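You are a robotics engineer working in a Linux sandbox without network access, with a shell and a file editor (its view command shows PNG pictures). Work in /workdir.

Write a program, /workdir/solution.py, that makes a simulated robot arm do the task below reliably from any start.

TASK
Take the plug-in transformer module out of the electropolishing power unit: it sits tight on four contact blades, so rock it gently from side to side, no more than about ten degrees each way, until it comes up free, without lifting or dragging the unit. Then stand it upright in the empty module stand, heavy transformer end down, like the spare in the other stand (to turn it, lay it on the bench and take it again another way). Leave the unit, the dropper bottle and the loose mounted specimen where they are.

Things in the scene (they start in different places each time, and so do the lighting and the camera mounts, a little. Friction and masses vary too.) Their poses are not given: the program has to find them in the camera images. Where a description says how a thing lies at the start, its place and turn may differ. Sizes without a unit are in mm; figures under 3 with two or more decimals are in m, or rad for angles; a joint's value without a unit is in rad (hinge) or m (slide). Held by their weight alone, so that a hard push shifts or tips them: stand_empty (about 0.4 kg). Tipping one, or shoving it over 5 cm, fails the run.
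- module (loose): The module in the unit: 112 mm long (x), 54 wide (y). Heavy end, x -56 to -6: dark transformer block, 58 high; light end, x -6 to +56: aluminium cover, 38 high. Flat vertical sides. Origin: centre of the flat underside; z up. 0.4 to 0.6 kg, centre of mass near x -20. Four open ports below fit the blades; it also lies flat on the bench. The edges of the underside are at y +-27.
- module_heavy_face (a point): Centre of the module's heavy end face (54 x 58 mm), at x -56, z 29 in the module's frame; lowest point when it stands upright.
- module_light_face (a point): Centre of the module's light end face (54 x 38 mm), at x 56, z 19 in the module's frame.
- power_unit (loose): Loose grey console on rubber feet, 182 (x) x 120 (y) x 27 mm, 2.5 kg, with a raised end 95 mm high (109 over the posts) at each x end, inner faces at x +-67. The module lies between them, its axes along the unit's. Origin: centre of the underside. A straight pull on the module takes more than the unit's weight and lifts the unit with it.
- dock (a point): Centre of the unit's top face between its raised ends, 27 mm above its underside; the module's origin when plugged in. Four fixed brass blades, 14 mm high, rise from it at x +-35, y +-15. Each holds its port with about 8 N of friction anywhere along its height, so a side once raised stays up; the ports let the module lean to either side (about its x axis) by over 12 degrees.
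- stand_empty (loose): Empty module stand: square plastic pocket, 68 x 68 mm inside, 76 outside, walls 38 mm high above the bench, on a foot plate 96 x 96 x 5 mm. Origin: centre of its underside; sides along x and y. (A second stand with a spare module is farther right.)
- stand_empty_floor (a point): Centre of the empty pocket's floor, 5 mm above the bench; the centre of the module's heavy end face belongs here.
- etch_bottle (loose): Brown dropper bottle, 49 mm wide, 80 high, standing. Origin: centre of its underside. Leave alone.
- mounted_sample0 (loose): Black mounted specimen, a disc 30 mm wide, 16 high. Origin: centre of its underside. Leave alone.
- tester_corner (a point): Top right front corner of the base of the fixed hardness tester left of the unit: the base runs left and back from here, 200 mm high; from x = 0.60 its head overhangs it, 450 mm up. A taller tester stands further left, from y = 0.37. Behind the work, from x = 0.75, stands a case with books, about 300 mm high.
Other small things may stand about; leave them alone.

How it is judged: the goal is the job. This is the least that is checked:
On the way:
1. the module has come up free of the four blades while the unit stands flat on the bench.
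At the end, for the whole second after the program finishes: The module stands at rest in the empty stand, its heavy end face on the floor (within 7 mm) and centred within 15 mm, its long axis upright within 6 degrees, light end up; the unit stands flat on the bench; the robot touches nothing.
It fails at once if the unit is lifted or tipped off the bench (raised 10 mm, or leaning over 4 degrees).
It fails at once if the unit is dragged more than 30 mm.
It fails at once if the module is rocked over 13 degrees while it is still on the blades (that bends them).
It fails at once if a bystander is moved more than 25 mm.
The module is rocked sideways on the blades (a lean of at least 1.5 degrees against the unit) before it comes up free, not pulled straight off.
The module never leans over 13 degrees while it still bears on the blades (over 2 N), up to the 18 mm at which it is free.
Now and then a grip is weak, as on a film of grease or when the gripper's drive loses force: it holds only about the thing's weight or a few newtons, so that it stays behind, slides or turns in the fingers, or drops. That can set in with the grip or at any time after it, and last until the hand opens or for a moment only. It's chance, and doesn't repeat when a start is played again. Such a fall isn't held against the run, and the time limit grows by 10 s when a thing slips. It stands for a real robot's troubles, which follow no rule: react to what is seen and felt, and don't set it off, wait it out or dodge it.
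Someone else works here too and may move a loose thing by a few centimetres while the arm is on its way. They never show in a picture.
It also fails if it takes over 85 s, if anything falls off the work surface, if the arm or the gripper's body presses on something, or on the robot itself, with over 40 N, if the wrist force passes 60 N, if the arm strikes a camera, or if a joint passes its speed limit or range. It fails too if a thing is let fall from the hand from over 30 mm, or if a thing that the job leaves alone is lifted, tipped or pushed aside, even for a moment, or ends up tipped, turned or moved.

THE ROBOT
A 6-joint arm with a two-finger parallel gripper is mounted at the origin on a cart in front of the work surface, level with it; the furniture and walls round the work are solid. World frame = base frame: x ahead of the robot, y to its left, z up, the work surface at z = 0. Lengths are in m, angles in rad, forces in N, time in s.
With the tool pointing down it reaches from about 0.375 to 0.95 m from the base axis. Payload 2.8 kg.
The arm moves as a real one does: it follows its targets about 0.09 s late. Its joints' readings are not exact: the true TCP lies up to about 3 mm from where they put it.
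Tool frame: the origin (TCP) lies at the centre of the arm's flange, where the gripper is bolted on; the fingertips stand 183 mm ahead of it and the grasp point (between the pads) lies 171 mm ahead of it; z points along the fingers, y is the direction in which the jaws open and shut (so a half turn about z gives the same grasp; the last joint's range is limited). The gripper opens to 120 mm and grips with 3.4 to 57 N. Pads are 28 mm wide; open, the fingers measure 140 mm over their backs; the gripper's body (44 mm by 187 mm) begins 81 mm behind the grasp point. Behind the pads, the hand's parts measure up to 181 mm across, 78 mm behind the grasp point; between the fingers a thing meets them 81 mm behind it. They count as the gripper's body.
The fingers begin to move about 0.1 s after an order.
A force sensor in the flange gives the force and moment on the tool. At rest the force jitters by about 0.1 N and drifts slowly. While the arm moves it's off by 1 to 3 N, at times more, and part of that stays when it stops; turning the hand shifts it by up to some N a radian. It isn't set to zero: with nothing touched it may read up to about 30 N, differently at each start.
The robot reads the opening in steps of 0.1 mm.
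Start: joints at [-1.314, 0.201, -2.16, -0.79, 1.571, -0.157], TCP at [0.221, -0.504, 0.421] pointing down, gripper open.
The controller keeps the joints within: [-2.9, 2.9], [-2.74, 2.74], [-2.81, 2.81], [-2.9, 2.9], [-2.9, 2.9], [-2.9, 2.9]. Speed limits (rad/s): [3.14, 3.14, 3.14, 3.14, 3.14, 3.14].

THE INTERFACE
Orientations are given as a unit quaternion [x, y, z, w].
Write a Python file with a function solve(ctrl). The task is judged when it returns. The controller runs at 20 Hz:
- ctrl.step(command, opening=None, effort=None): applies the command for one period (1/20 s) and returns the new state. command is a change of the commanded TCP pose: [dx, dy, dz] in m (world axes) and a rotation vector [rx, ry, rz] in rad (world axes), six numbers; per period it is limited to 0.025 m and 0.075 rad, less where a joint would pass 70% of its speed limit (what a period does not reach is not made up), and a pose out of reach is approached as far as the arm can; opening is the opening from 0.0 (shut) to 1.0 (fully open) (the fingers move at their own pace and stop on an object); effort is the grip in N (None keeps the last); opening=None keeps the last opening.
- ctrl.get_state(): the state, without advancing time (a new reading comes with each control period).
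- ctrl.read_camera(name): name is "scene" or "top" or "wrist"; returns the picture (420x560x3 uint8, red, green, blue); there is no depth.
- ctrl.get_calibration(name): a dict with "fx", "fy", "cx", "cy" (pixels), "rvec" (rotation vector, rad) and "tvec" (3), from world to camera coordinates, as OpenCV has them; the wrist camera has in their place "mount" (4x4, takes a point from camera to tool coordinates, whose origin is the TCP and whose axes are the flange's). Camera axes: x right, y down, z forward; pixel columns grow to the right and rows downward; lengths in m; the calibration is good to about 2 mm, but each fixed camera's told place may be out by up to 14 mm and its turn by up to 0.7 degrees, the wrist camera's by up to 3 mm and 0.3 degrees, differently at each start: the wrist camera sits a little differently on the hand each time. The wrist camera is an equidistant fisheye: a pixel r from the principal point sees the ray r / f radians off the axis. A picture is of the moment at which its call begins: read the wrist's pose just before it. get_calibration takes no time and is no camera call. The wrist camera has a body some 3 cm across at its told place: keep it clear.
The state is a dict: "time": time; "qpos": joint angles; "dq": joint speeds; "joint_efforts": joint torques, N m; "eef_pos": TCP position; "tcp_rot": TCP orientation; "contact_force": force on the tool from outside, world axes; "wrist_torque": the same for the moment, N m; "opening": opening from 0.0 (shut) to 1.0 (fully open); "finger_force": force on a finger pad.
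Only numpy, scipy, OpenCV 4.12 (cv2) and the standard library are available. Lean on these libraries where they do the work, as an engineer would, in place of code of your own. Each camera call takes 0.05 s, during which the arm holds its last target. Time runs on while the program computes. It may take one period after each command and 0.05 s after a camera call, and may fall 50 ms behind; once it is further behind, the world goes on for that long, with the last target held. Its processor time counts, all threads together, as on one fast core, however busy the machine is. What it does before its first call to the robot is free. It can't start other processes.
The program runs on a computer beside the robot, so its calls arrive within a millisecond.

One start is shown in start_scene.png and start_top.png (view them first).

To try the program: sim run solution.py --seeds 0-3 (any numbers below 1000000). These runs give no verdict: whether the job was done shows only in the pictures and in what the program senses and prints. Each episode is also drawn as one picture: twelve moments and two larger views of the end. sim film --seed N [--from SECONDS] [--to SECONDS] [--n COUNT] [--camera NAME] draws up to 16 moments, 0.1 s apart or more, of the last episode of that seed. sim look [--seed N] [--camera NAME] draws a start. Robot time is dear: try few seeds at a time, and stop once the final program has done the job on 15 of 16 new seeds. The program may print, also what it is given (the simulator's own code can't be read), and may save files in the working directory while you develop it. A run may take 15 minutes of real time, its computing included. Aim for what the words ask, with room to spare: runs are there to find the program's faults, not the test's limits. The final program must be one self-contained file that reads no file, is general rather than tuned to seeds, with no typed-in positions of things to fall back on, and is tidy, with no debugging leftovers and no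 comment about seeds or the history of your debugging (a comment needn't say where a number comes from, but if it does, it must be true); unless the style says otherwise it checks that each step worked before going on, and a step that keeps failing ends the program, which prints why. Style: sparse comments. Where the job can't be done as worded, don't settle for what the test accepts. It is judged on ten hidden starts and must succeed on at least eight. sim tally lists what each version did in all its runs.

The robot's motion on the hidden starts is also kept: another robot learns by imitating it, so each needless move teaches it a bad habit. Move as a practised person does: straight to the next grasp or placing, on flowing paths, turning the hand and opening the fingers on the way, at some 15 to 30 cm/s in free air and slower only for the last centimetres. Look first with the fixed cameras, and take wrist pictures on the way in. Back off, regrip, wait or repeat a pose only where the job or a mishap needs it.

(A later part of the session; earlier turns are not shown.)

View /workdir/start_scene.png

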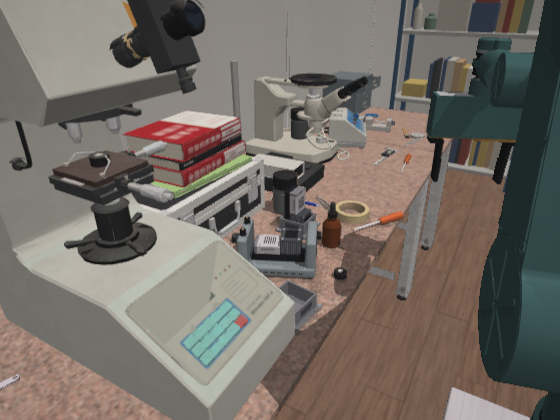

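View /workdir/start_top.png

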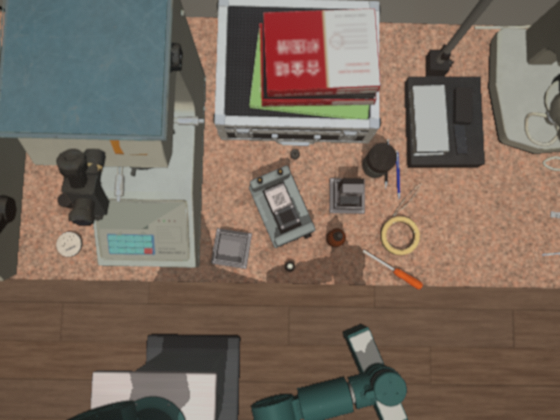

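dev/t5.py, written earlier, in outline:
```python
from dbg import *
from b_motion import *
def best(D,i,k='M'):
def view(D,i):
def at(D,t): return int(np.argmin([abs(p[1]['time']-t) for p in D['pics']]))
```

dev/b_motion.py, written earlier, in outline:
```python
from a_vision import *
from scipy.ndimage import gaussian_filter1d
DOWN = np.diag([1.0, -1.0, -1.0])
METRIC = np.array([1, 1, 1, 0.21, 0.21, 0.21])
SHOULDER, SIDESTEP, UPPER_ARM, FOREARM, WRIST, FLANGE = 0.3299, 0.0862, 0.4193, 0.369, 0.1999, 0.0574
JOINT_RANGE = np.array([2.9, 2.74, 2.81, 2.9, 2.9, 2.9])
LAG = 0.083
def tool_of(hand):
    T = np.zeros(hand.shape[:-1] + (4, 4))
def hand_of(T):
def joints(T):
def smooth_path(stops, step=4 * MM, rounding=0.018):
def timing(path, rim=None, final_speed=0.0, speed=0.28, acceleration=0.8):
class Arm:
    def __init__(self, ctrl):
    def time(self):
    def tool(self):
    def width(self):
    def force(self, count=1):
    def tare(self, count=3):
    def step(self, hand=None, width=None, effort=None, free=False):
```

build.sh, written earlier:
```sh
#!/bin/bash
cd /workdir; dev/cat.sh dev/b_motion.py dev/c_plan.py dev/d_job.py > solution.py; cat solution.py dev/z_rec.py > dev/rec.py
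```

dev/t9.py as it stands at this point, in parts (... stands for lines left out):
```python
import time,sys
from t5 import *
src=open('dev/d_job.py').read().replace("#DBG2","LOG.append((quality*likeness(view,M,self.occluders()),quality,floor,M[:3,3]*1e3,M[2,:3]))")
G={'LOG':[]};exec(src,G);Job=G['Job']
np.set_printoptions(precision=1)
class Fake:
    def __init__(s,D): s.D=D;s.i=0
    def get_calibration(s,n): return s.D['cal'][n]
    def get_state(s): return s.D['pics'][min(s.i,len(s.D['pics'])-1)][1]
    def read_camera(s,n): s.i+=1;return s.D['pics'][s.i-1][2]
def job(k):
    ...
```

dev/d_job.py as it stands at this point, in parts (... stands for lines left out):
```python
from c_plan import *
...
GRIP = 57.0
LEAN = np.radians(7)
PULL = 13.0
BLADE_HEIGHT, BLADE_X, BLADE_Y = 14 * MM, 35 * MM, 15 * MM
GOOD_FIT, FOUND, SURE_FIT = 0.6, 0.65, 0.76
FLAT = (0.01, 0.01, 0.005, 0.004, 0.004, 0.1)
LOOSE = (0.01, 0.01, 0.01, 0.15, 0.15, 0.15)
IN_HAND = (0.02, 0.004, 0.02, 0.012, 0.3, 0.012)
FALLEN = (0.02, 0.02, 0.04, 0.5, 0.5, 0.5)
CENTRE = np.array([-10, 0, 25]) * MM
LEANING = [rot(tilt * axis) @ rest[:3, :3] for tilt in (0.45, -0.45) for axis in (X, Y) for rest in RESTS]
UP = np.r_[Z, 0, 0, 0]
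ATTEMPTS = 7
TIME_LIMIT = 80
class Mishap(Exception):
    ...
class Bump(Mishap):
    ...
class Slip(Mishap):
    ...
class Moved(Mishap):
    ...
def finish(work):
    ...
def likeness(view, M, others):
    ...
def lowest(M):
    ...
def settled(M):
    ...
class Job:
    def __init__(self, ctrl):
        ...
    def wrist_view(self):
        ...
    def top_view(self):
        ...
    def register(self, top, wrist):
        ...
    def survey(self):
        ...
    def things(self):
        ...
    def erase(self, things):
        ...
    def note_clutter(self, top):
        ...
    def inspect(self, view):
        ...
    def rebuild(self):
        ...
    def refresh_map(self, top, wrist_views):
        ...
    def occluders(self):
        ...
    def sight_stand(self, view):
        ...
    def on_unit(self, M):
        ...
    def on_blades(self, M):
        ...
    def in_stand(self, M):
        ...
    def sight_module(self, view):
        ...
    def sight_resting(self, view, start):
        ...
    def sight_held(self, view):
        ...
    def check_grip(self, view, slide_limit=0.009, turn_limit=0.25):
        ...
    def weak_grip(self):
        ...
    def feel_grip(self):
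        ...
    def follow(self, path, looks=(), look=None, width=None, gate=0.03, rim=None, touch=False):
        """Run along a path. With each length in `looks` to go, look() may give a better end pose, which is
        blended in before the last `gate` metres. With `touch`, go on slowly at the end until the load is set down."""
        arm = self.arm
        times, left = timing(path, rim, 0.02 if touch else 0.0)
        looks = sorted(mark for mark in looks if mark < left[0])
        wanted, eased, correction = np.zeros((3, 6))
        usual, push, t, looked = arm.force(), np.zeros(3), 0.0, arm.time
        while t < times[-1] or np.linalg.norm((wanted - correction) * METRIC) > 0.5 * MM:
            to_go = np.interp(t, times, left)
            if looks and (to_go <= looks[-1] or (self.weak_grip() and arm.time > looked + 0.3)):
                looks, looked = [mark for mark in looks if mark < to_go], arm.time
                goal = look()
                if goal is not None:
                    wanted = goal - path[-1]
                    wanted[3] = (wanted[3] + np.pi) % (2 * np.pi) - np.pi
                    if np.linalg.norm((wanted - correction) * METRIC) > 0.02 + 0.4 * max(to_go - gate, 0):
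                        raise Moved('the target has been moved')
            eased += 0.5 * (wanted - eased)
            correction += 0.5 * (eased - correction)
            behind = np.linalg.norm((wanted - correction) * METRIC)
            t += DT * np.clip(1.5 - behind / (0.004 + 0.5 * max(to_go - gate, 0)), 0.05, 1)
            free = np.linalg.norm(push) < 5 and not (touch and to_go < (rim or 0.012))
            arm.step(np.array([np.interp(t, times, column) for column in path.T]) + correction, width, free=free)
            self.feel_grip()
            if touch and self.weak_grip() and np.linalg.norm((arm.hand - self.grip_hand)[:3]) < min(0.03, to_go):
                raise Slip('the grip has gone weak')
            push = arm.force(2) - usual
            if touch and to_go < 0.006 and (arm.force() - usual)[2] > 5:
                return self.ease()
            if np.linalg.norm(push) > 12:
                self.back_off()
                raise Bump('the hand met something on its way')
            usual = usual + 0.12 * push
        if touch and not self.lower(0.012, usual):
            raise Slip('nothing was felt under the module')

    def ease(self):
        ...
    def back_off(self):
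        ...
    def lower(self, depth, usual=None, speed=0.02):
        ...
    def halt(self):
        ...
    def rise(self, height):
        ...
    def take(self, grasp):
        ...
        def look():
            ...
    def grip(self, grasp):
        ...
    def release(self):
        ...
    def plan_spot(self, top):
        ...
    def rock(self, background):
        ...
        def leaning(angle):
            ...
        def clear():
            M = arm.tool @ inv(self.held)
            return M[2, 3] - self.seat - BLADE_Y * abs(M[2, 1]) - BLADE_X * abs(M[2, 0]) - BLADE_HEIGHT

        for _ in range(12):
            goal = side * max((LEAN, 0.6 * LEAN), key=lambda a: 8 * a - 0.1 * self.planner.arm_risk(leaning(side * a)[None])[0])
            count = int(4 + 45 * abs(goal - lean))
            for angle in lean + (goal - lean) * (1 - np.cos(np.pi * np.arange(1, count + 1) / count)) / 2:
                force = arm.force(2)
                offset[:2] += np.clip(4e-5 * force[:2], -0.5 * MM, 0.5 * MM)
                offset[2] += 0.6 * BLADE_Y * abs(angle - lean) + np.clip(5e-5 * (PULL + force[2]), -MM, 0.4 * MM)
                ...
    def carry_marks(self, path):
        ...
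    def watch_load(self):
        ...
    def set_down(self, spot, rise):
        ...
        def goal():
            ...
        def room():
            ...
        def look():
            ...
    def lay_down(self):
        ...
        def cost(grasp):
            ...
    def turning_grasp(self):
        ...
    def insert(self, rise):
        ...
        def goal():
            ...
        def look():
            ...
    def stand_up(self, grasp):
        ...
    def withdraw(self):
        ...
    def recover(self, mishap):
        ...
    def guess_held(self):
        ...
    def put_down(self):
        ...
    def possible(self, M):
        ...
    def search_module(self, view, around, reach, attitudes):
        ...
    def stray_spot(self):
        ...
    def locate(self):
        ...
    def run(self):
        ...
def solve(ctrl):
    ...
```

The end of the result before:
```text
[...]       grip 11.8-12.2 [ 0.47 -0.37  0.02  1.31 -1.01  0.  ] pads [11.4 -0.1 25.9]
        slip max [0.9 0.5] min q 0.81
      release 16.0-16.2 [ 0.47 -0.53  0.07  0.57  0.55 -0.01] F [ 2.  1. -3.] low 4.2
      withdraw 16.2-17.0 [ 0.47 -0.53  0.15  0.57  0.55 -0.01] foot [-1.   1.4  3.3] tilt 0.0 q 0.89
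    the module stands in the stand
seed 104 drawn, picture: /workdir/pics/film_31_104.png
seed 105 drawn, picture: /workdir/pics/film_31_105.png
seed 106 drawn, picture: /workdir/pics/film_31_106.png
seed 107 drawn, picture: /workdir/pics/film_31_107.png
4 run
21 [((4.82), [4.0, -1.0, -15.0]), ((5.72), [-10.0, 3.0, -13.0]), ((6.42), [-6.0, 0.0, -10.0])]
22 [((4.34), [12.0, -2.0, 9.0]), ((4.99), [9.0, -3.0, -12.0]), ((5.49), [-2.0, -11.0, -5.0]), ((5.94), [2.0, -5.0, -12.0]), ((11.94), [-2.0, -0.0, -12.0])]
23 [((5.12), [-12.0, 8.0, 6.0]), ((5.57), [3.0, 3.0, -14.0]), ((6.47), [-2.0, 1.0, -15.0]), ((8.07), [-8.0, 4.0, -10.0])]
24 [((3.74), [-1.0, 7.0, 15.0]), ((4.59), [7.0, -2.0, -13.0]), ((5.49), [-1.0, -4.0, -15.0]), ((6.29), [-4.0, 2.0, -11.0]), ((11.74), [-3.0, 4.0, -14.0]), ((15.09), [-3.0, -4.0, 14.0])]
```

```bash
cd /workdir && cat > dev/ends.py <<'E'
import cv2,numpy as np,sys,glob,os
ims=[cv2.imread(max(glob.glob(f'pics/film_*_{s}.png'),key=os.path.getmtime)) for s in sys.argv[1:]]
r=[np.hstack([cv2.resize(i[:225,:300],(600,450)),i[675:]]) for i in ims]
cv2.imwrite('m.png',np.vstack(r))
E
md5sum solution.py; sim run solution.py --seeds 200-203; python3 dev/ends.py 200 201 202 203
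```

View /workdir/m.png

```text
067f4ed193a2807bf36e059bd4751a42  solution.py
seed 200: ran (16.17 s, 0.12 s of it while the program computed)
  peaks (forces smoothed over 0.04 s; joint_speed as a share of its limit): {'wrist_N': 13.75, 'joint_speed': 0.58}
  printed:
    the module stands in the stand
seed 201: ran (18.32 s, 0.12 s of it while the program computed)
  peaks (forces smoothed over 0.04 s; joint_speed as a share of its limit): {'wrist_N': 15.43, 'joint_speed': 0.55}
  printed:
    the module stands in the stand
seed 202: ran (16.96 s, 0.16 s of it while the program computed)
  peaks (forces smoothed over 0.04 s; joint_speed as a share of its limit): {'wrist_N': 13.05, 'joint_speed': 0.59}
  printed:
    the module stands in the stand
seed 203: ran (17.41 s, 0.16 s of it while the program computed)
  peaks (forces smoothed over 0.04 s; joint_speed as a share of its limit): {'wrist_N': 14.85, 'joint_speed': 0.38}; upsets: ['stand_empty was moved 23 mm at 2.6 s']
  printed:
    8.8 s: nothing was felt under the module
    the module stands in the stand
seed 200 drawn, picture: /workdir/pics/film_35_200.png
seed 201 drawn, picture: /workdir/pics/film_35_201.png
seed 202 drawn, picture: /workdir/pics/film_35_202.png
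seed 203 drawn, picture: /workdir/pics/film_35_203.png
4 run
```

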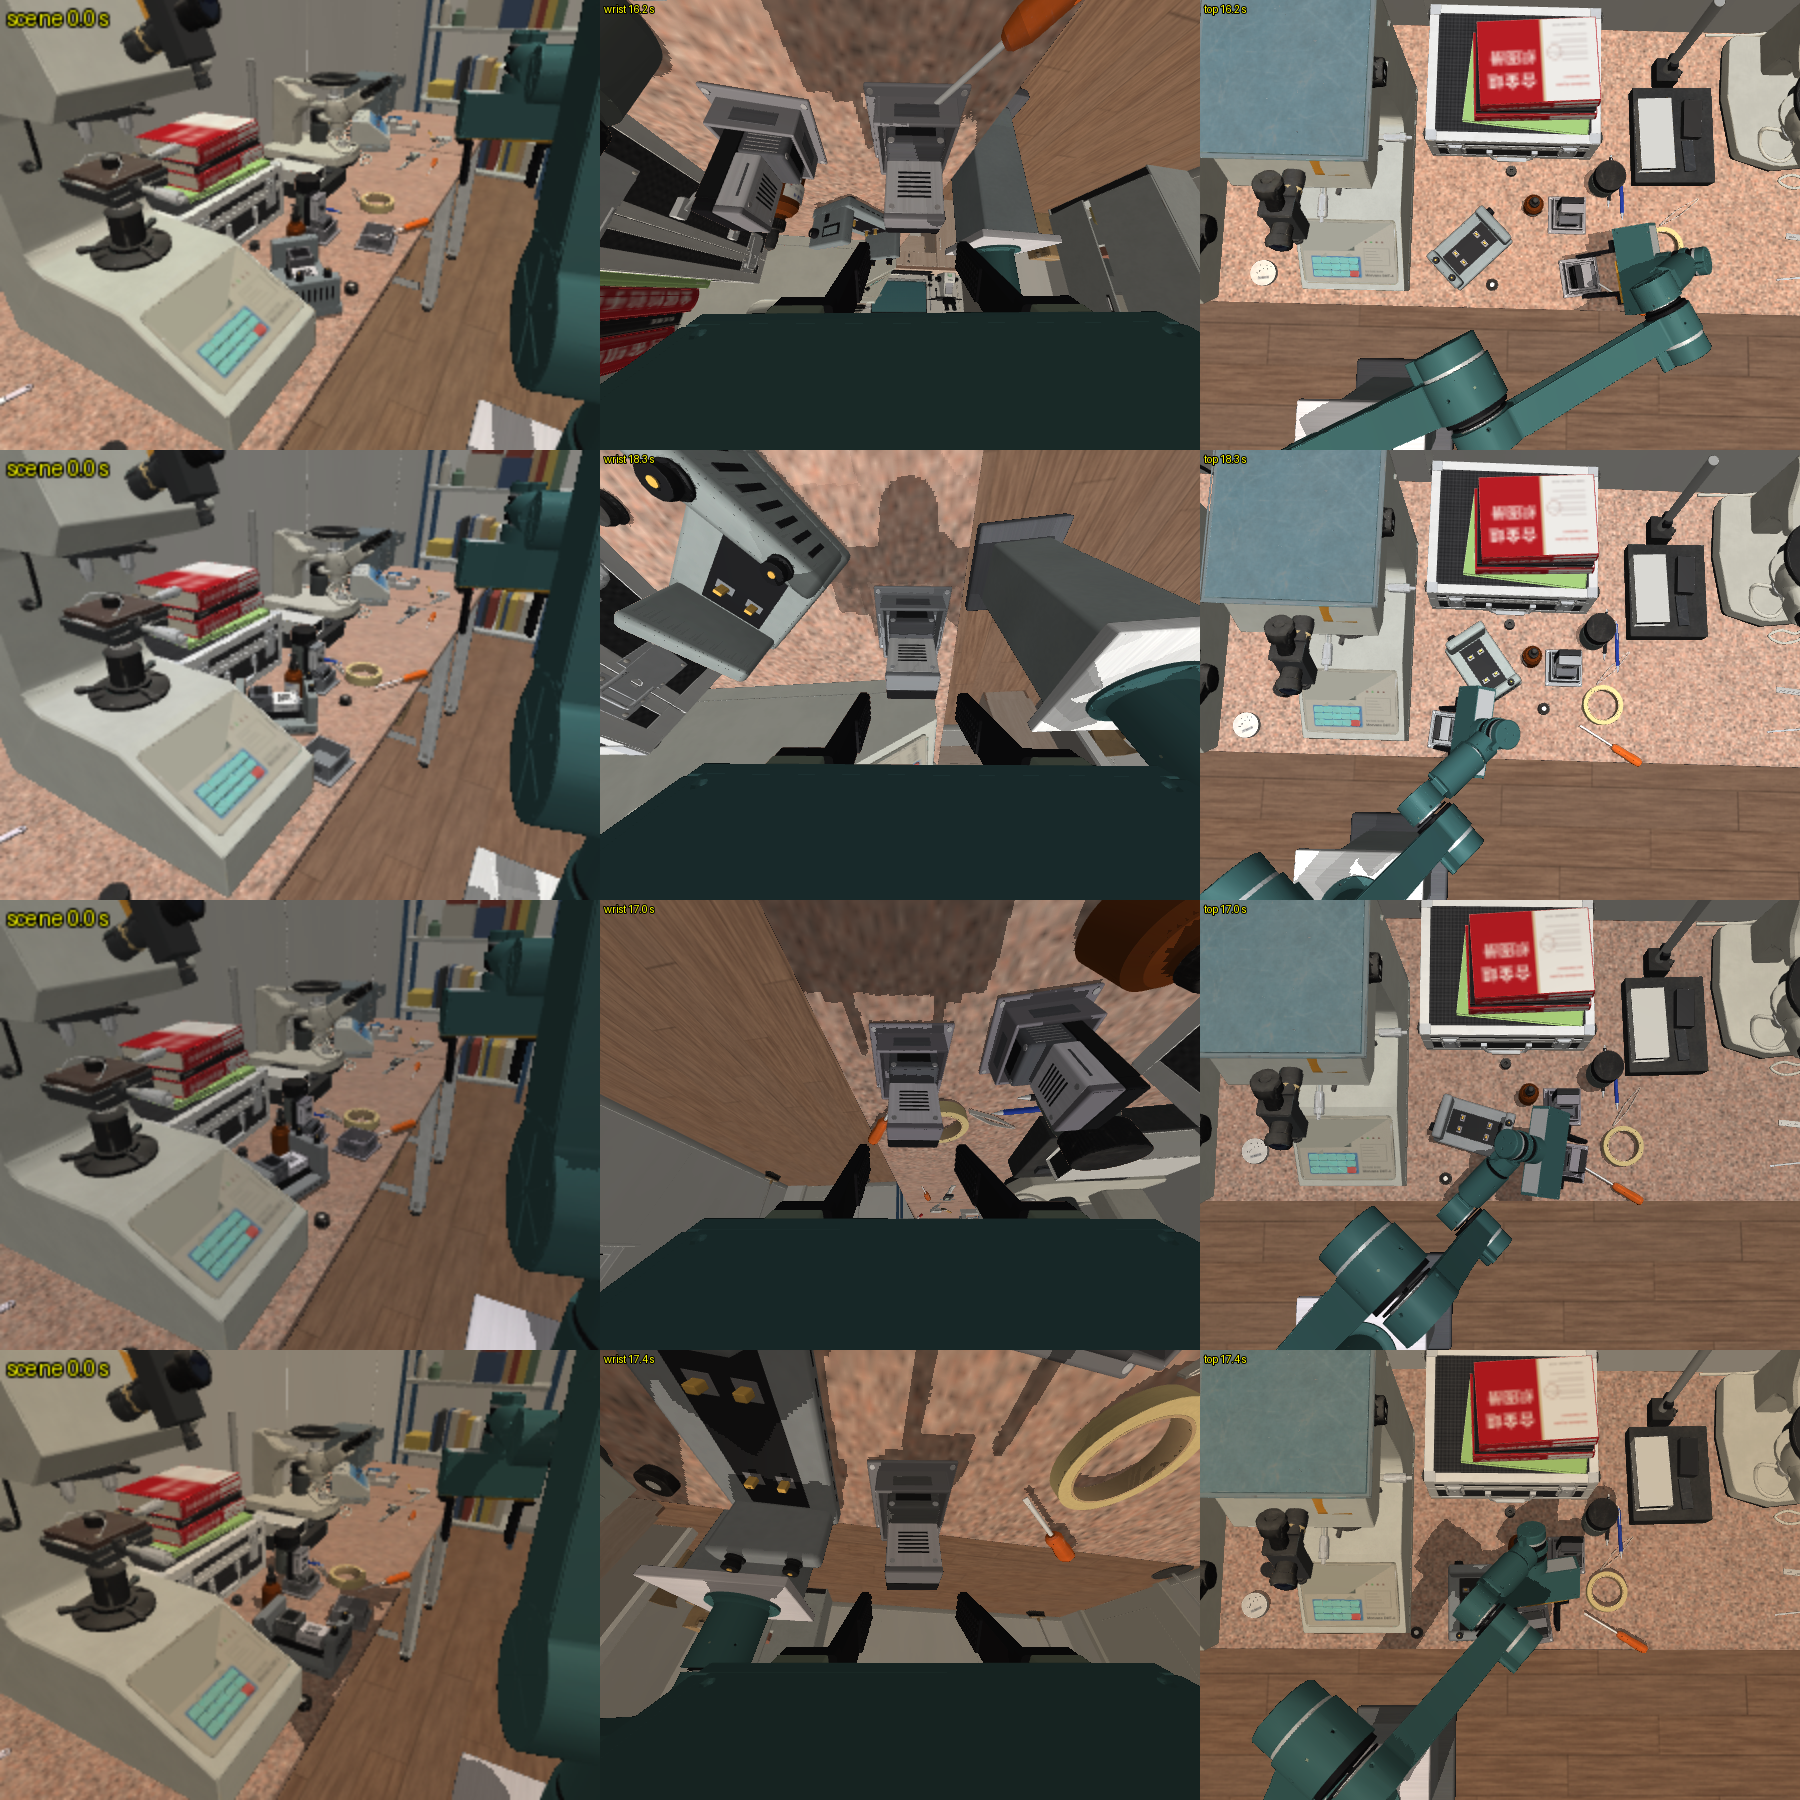

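```bash
cd /workdir && sim film --seed 203 --from 7.2 --to 10.2 --n 16 --camera wrist; sim tally | tail -6
```

```text
picture: /workdir/pics/part_0_203.png
version 10, dev/weak.py: 3 runs, on seeds 12-14; peak wrist force 60 N, highest fall 0 mm, largest shift of a thing to be left alone 8 mm
version 11, dev/weak.py: 3 runs, on seeds 13-15; peak wrist force 27 N, highest fall 1 mm, largest shift of a thing to be left alone 2 mm
version 12, dev/weak.py: 3 runs, on seeds 16-18; peak wrist force 18 N, highest fall 819 mm, largest shift of a thing to be left alone 804 mm
version 13, dev/rec.py: 4 runs, on seeds 100-103; peak wrist force 28 N, highest fall 0 mm, largest shift of a thing to be left alone 2 mm
version 14, dev/rec.py: 4 runs, on seeds 104-107; peak wrist force 16 N, highest fall 0 mm, largest shift of a thing to be left alone 6 mm
version 15, solution.py as it stands: 4 runs, on seeds 200-203; peak wrist force 15 N, highest fall 0 mm, largest shift of a thing to be left alone 2 mm
```

View /workdir/pics/part_0_203.png

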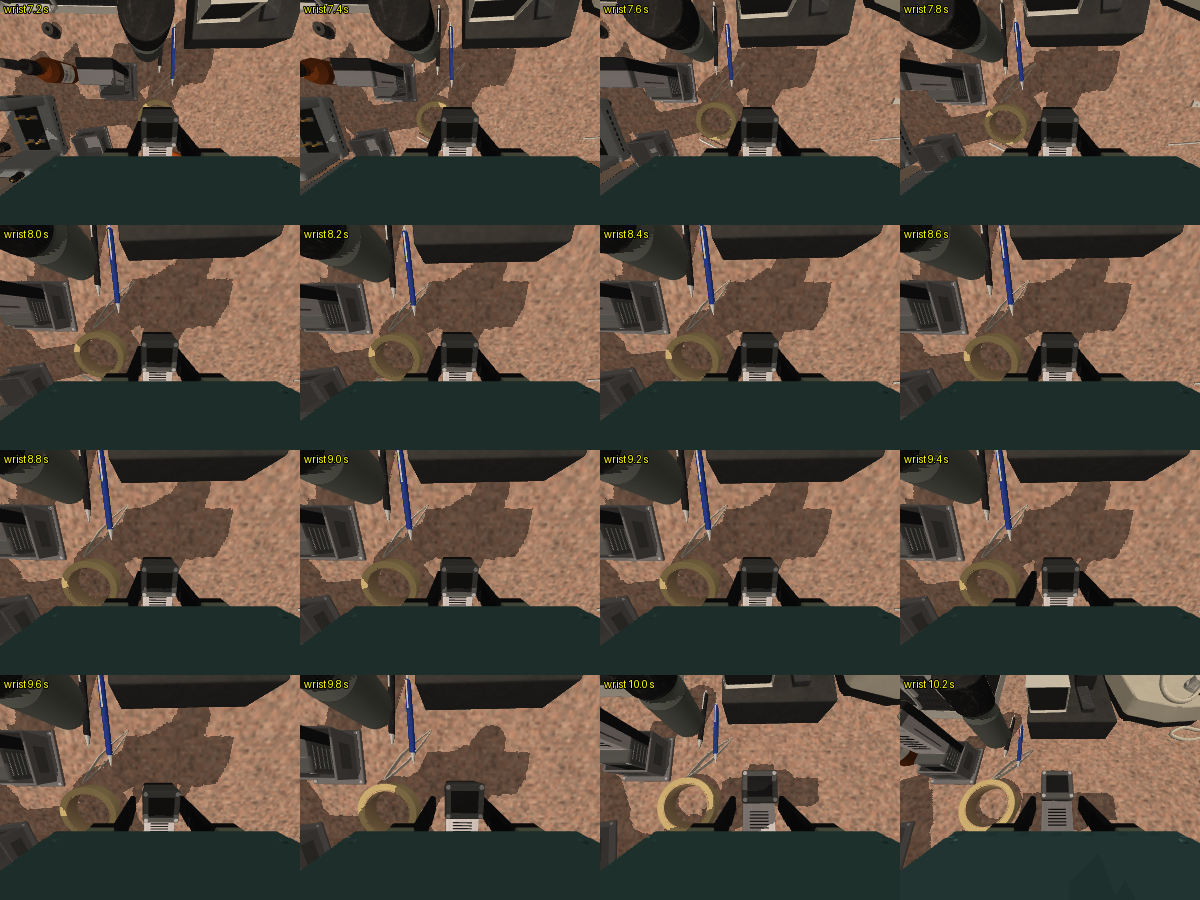

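```bash
cd /workdir && cat > dev/df.py <<'E'
from t5 import *
import glob,os
out=[]
for k,s in((21,104),(24,105),(22,106),(23,107)):
    D=load(str(k));tops=[p for p in D['pics'] if p[0]=='top']
    a=cv2.resize(np.ascontiguousarray(tops[0][2][...,::-1]),(600,450));b=cv2.imread(max(glob.glob(f'pics/film_*_{s}.png'),key=os.path.getmtime))[675:,600:]
    g=lambda x:cv2.cvtColor(x,cv2.COLOR_BGR2GRAY)
    o=np.dstack([g(a),g(a),g(b)])[130:320,200:480];out.append(cv2.resize(o,None,fx=3.2,fy=3.2,interpolation=cv2.INTER_CUBIC))
cv2.imwrite('m.png',np.vstack([np.hstack(out[:2]),np.hstack(out[2:])]))
E
python3 dev/df.py
```

View /workdir/m.png

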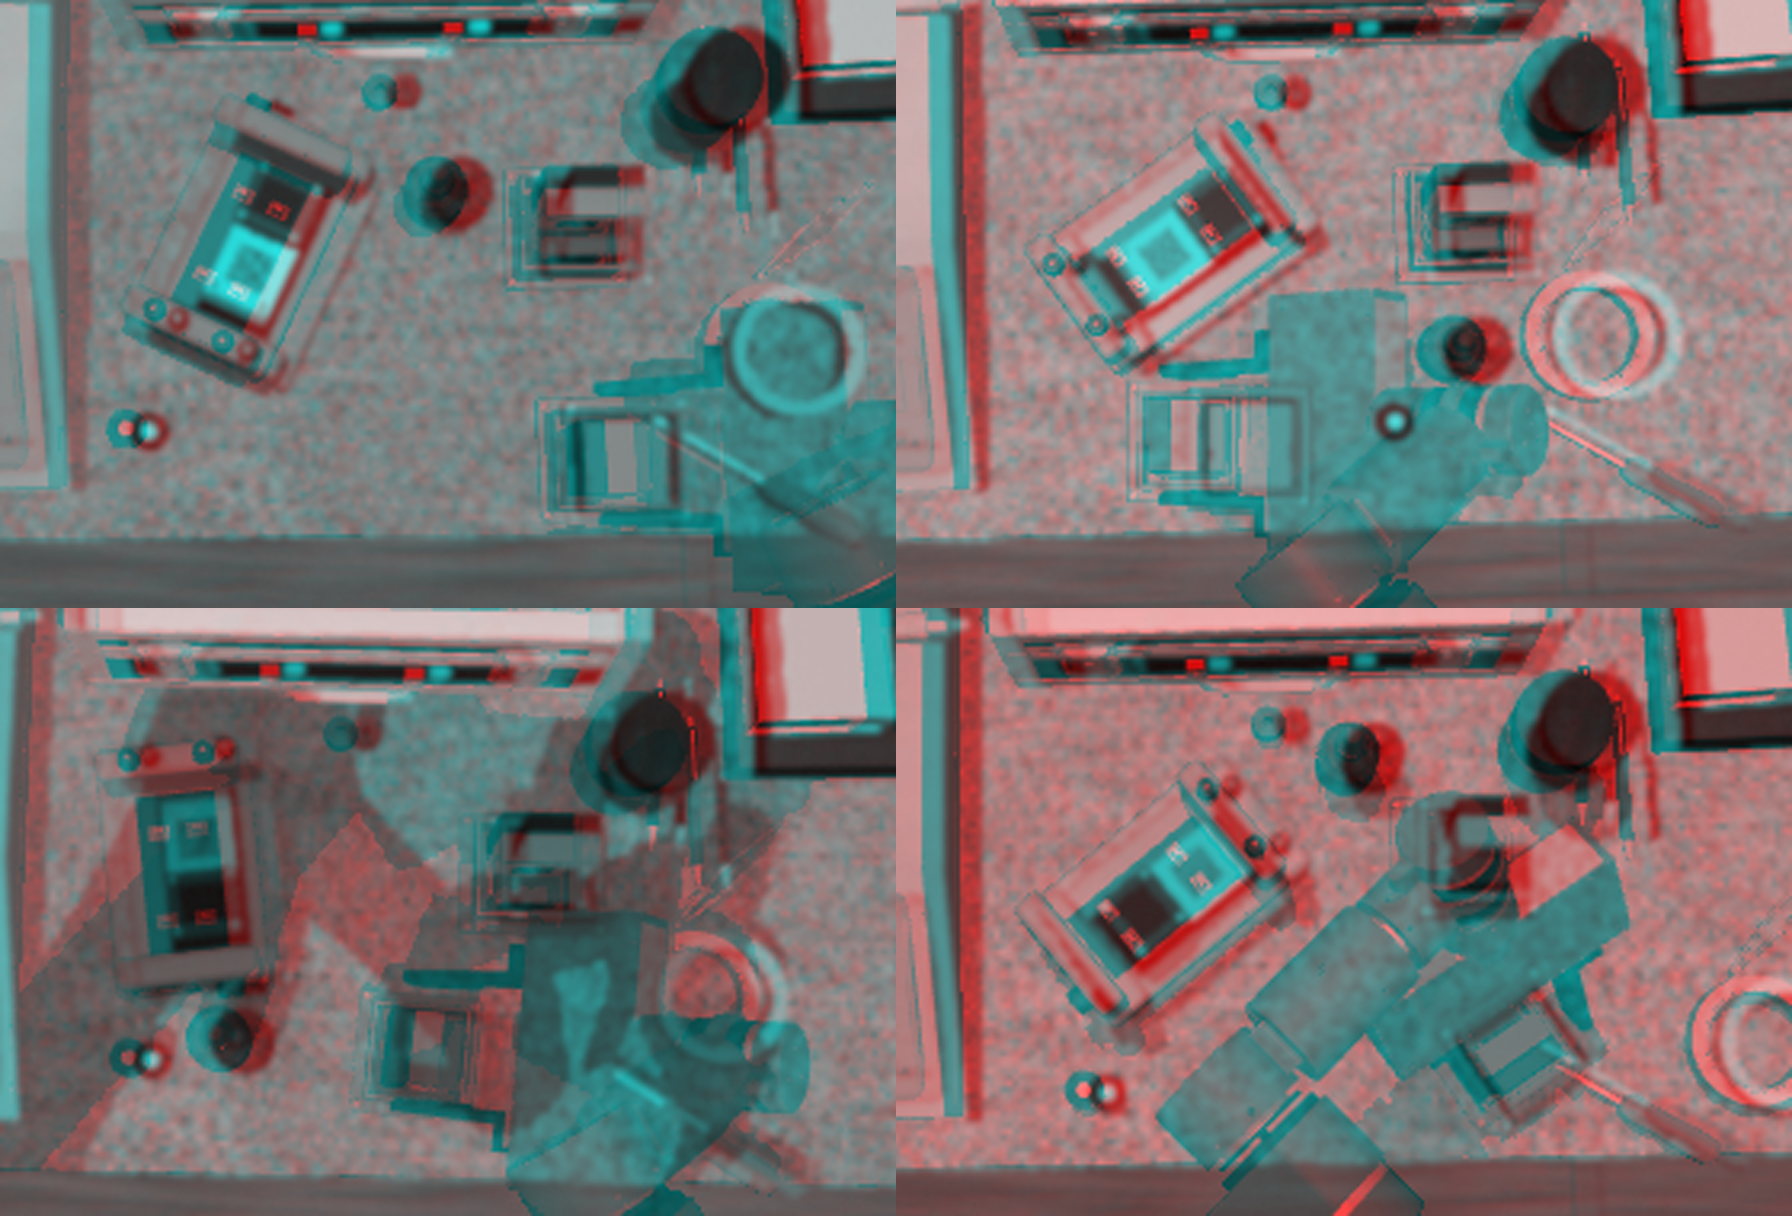

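```bash
cd /workdir && python3 - <<'E'
s=open('dev/df.py').read()
s=s.replace("    o=np.dstack","""    W=np.float32([[1,0,8],[0,1,0]]);m=np.zeros((450,600),np.uint8);m[20:150]=1;m[:290,:200]=1;m[:20]=0
    _,W=cv2.findTransformECC(g(b),g(a),W,cv2.MOTION_AFFINE,(3,200,1e-6),m,5);a=cv2.warpAffine(a,W,(600,450),flags=cv2.INTER_LINEAR|cv2.WARP_INVERSE_MAP)
    o=np.dstack""")
open('dev/df.py','w').write(s)
E
python3 dev/df.py
```

View /workdir/m.png

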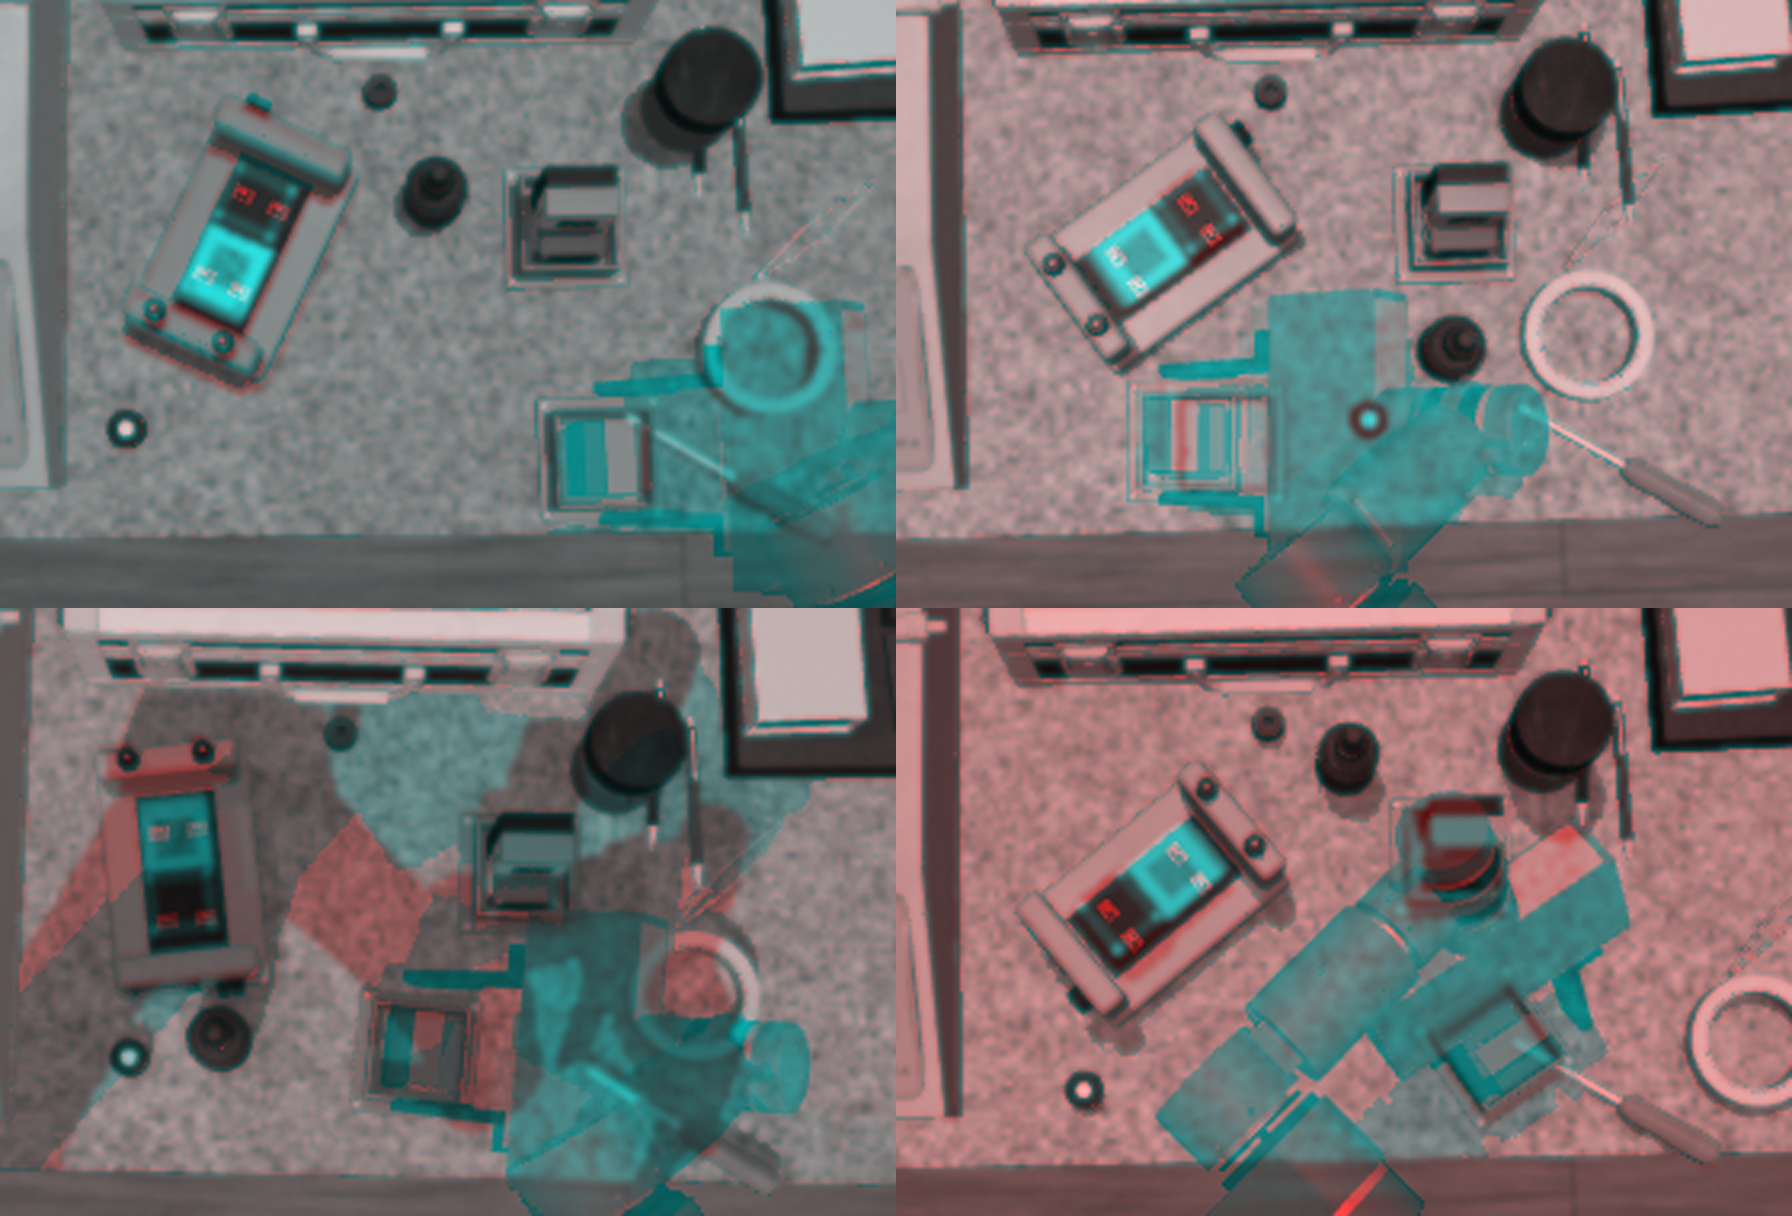

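```bash
cd /workdir && cat > dev/rk.py <<'E'
from t5 import *
from b_motion import *
import matplotlib;matplotlib.use('Agg');import matplotlib.pyplot as P
R={17:(3.3,5.6),18:(3.4,5.9),19:(3.5,5.9),20:(4.2,6.0),21:(3.6,5.9),22:(4.1,6.2),23:(4.9,7.6),24:(3.4,5.8)}
import sys
if len(sys.argv)>1: R={int(a.split(':')[0]):tuple(map(float,a.split(':')[1:])) for a in sys.argv[1:]}
f,ax=P.subplots(2,4,figsize=(20,10))
for a,(k,(t0,t1)) in zip(ax.flat,R.items()):
    L=[l for l in load(str(k))['log'] if t0-.3<=l[0]['time']<=t1+.8];t=[l[0]['time'] for l in L];T=tool_pose(L[0][0])
    F=np.array([l[0]['contact_force'] for l in L]);F=(F-F[0])@T[:3,:3];H=hand_of(np.array([tool_pose(l[0]) for l in L]));d=(H[:,:3]-H[0,:3])@T[:3,:3]*1e3
    a.plot(t,F[:,0],'r',t,F[:,1],'g',t,F[:,2],'b',t,np.degrees(H[:,5]),'k',t,-d[:,2],'c',t,d[:,1],'g:');a.grid();a.set_ylim(-22,25);a.set_title(k)
P.tight_layout();P.savefig('m.png',dpi=90)
E
python3 dev/rk.py
```

View /workdir/m.png

```text
Traceback (most recent call last):
  File "/workdir/dev/rk.py", line 3, in <module>
    import matplotlib;matplotlib.use('Agg');import matplotlib.pyplot as P
    ^^^^^^^^^^^^^^^^^
ModuleNotFoundError: No module named 'matplotlib'
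```

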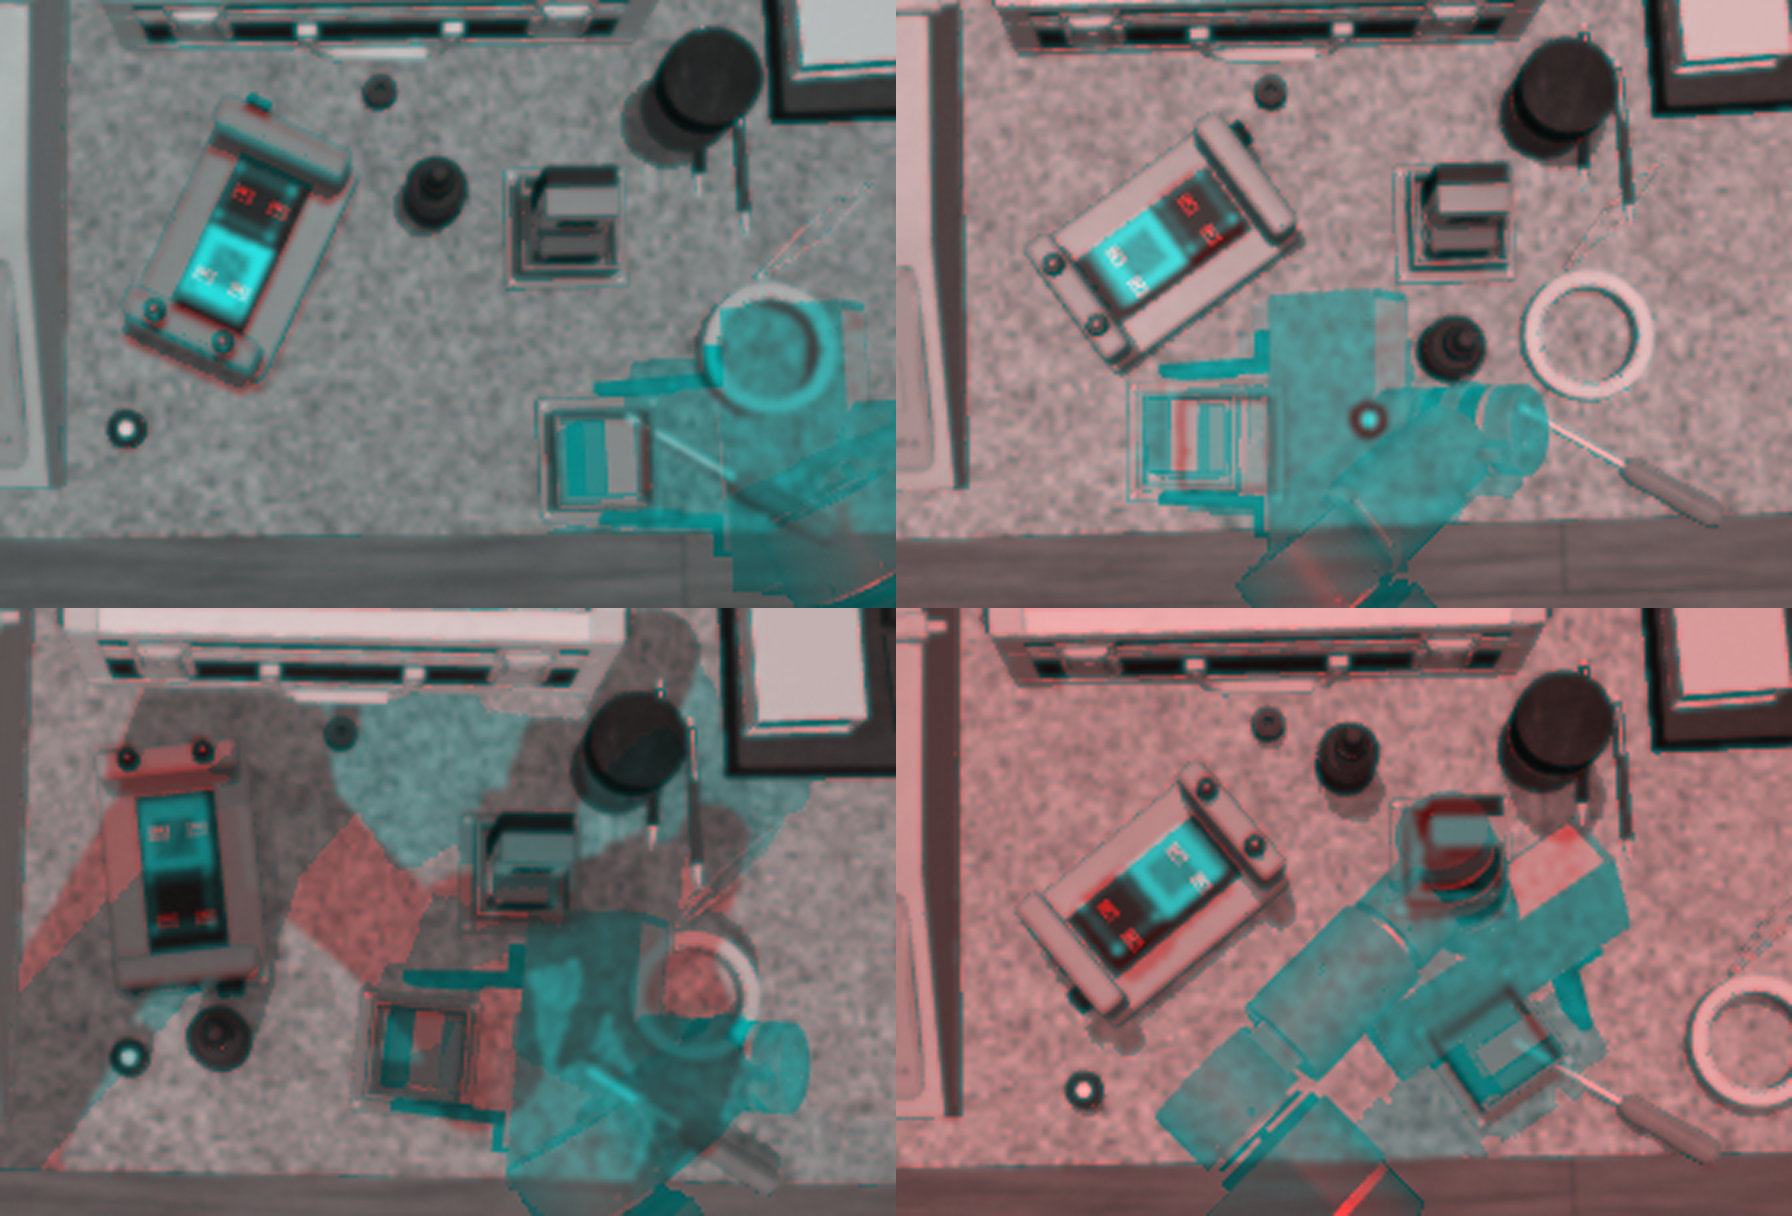

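```bash
cd /workdir && cat > dev/rk.py <<'E'
from t5 import *
from b_motion import *
R={17:(3.3,5.6),18:(3.4,5.9),19:(3.5,5.9),20:(4.2,6.0),21:(3.6,5.9),22:(4.1,6.2),23:(4.9,7.6),24:(3.4,5.8)}
import sys
if len(sys.argv)>1: R={int(a.split(':')[0]):tuple(map(float,a.split(':')[1:])) for a in sys.argv[1:]}
out=[]
for k,(t0,t1) in R.items():
    L=[l for l in load(str(k))['log'] if t0-.2<=l[0]['time']<=t1+.6];t=np.array([l[0]['time'] for l in L]);T=tool_pose(L[0][0])
    F=np.array([l[0]['contact_force'] for l in L]);F=(F-F[0])@T[:3,:3];H=hand_of(np.array([tool_pose(l[0]) for l in L]));d=(H[:,:3]-H[0,:3])@T[:3,:3]*1e3
    im=np.full((450,450,3),255,np.uint8)
    for y in range(-20,25,5): cv2.line(im,(0,225-y*10),(450,225-y*10),(200,)*3 if y else (100,)*3)
    for y,c in((F[:,0],(0,0,255)),(F[:,1],(0,170,0)),(F[:,2],(255,0,0)),(np.degrees(H[:,5]),(0,0,0)),(-d[:,2],(200,200,0)),(d[:,1],(255,0,255)),(d[:,0],(0,160,255))):
        cv2.polylines(im,[np.c_[(t-t[0])*130,225-y*10].astype(np.int32)],False,c,1,cv2.LINE_AA)
    cv2.putText(im,str(k),(5,20),0,.6,(0,0,0));im[:,-1]=0;out.append(im)
sheet(out,4)
E
python3 dev/rk.py
```

View /workdir/m.png

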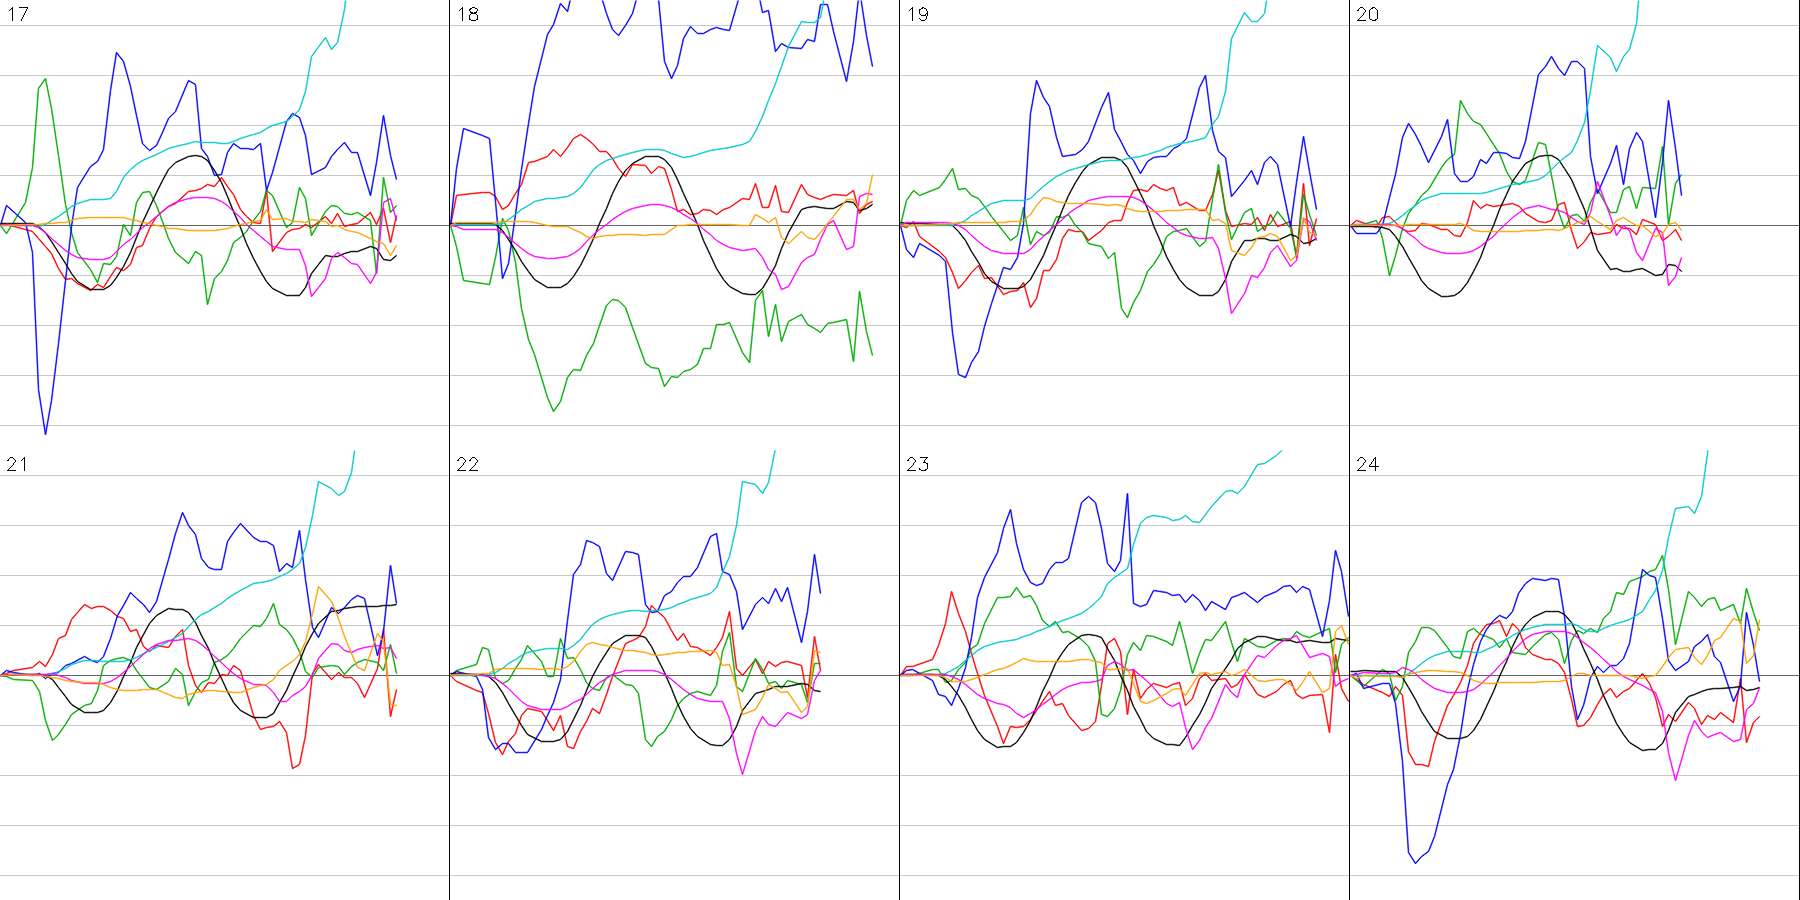

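```bash
cd /workdir && python3 - <<'E'
def sub(p,pairs):
    s=open(p).read()
    for a,b in pairs:
        assert s.count(a)==1,(p,a,s.count(a))
        s=s.replace(a,b)
    open(p,'w').write(s)
sub('dev/d_job.py',[("self.lower(0.012, usual)","self.lower(0.02, usual)"),
("int(4 + 45 * abs(goal - lean))","int(5 + 55 * abs(goal - lean))"),
("""                offset[:2] += np.clip(4e-5 * force[:2], -0.5 * MM, 0.5 * MM)
""","""                pull = PULL - 0.5 * np.linalg.norm(force[:2])
                offset[:2] += np.clip(8e-5 * arm.force()[:2], -0.8 * MM, 0.8 * MM)
"""),("5e-5 * (PULL + force[2])","5e-5 * (pull + force[2])")])
E
dev/build.sh; sim run dev/rec.py --seeds 104-106 | grep -v picture; sim tally | tail -2
```

```text
seed 104: ran (16.57 s, 0.17 s of it while the program computed)
  peaks (forces smoothed over 0.04 s; joint_speed as a share of its limit): {'wrist_N': 14.98, 'joint_speed': 0.59}
  printed:
    rec 26
      grip 3.2-3.6 [ 0.62 -0.25  0.06 -0.44  0.    0.  ] pads [-19.8   1.4  30.3]
      rock 3.6-6.1 [ 0.62 -0.25  0.07 -0.44  0.    0.01] pull 16.2
        slip max [0.3 0.3] min q 0.83
      release 8.5-8.7 [ 0.53 -0.39  0.03 -0.26 -0.01  0.01] F [-1.  0. -1.] low -0.4
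      grip 9.8-10.2 [ 0.5  -0.39  0.03 -0.26 -0.61 -0.  ] pads [13.9  1.4 25.4]
        slip max [1. 4.] min q 0.83
      release 14.2-14.4 [ 0.44 -0.52  0.08 -1.55  0.9  -0.  ] F [-1. -0. -0.] low 6.9
      withdraw 14.4-15.3 [ 0.44 -0.52  0.15 -1.55  0.9  -0.  ] foot [-0.6 -1.3  4.5] tilt 0.0 q 0.91
    the module stands in the stand
seed 105: ran (16.71 s, 0.21 s of it while the program computed)
  peaks (forces smoothed over 0.04 s; joint_speed as a share of its limit): {'wrist_N': 21.72, 'joint_speed': 0.58}; upsets: ['stand_empty was moved 29 mm at 1.4 s']
  printed:
    rec 27
      grip 3.0-3.4 [ 0.62 -0.28  0.06 -0.96  0.   -0.  ] pads [-21.2  -2.   30.3]
      rock 3.5-6.6 [ 0.62 -0.28  0.07 -0.96  0.    0.06] pull 16.3
        slip max [0.3 0.3] min q 0.82
      release 8.8-9.1 [ 0.55 -0.41  0.03 -1.05 -0.01  0.  ] F [ 0.  1. -0.] low -0.2
      grip 10.2-10.6 [ 0.53 -0.38  0.02 -1.05 -0.61 -0.  ] pads [14.3 -2.  23.3]
        slip max [0.7 1.4] min q 0.83
      release 14.4-14.6 [ 0.46 -0.27  0.08 -1.6   0.95  0.  ] F [ 2. -8.  2.] low 5.0
      withdraw 14.6-15.4 [ 0.46 -0.27  0.15 -1.6   0.95  0.  ] foot [0.6 0.4 6. ] tilt 0.0 q 0.90
    the module stands in the stand
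seed 106: ran (20.67 s, 0.28 s of it while the program computed)
  peaks (forces smoothed over 0.04 s; joint_speed as a share of its limit): {'wrist_N': 13.11, 'joint_speed': 0.58}
  printed:
    rec 25
      grip 3.7-4.1 [ 0.6  -0.24  0.06 -3.02  0.    0.  ] pads [-19.    0.2  31.3]
      rock 4.1-4.2 [ 0.6  -0.24  0.06 -3.02  0.   -0.  ] pull -0.7
    4.2 s: the grip has gone weak
        slip max 0 min q 0.86
      release 4.4-4.6 [ 0.6  -0.24  0.06 -3.02  0.   -0.  ] F [-0.  0. -0.] low 25.9
      recover 4.2-4.7 [ 0.6  -0.24  0.06 -3.02  0.   -0.  ] 
      grip 4.9-5.3 [ 0.6  -0.23  0.06 -3.01  0.    0.01] pads [-19.6   0.2  31.4]
      rock 5.3-5.4 [ 0.6  -0.23  0.06 -3.01  0.    0.  ] pull -1.7
    5.4 s: the grip has gone weak
        slip max 0 min q 0.89
      release 5.6-5.8 [ 0.6  -0.23  0.06 -3.01  0.    0.  ] F [-1.  1.  1.] low 25.8
      recover 5.4-5.9 [ 0.6  -0.23  0.06 -3.01  0.    0.  ] 
      grip 6.1-6.5 [ 0.6  -0.23  0.06 -3.01  0.    0.  ] pads [-20.2   0.2  29.8]
      rock 6.5-9.3 [ 0.6  -0.24  0.08 -3.01  0.   -0.09] pull 14.7
        slip max [0.4 0.4] min q 0.85
      release 12.5-12.7 [ 0.62 -0.39  0.03 -1.04 -0.02 -0.  ] F [-3.  4. -1.] low 0.1
      grip 13.8-14.2 [ 0.61 -0.37  0.03 -1.04 -0.61  0.  ] pads [13.4  0.2 24.3]
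        slip max [0.4 0.2] min q 0.88
      release 18.3-18.5 [ 0.48 -0.41  0.08 -1.64  0.96  0.02] F [ 1. -1.  3.] low 5.4
      withdraw 18.5-19.4 [ 0.48 -0.41  0.15 -1.64  0.96  0.02] foot [ 0.7 -0.   4.7] tilt 0.0 q 0.93
    the module stands in the stand
3 run
version 16, dev/rec.py: 3 runs, on seeds 104-106; peak wrist force 22 N, highest fall 0 mm, largest shift of a thing to be left alone 1 mm
The program as it stands hasn't run.
```

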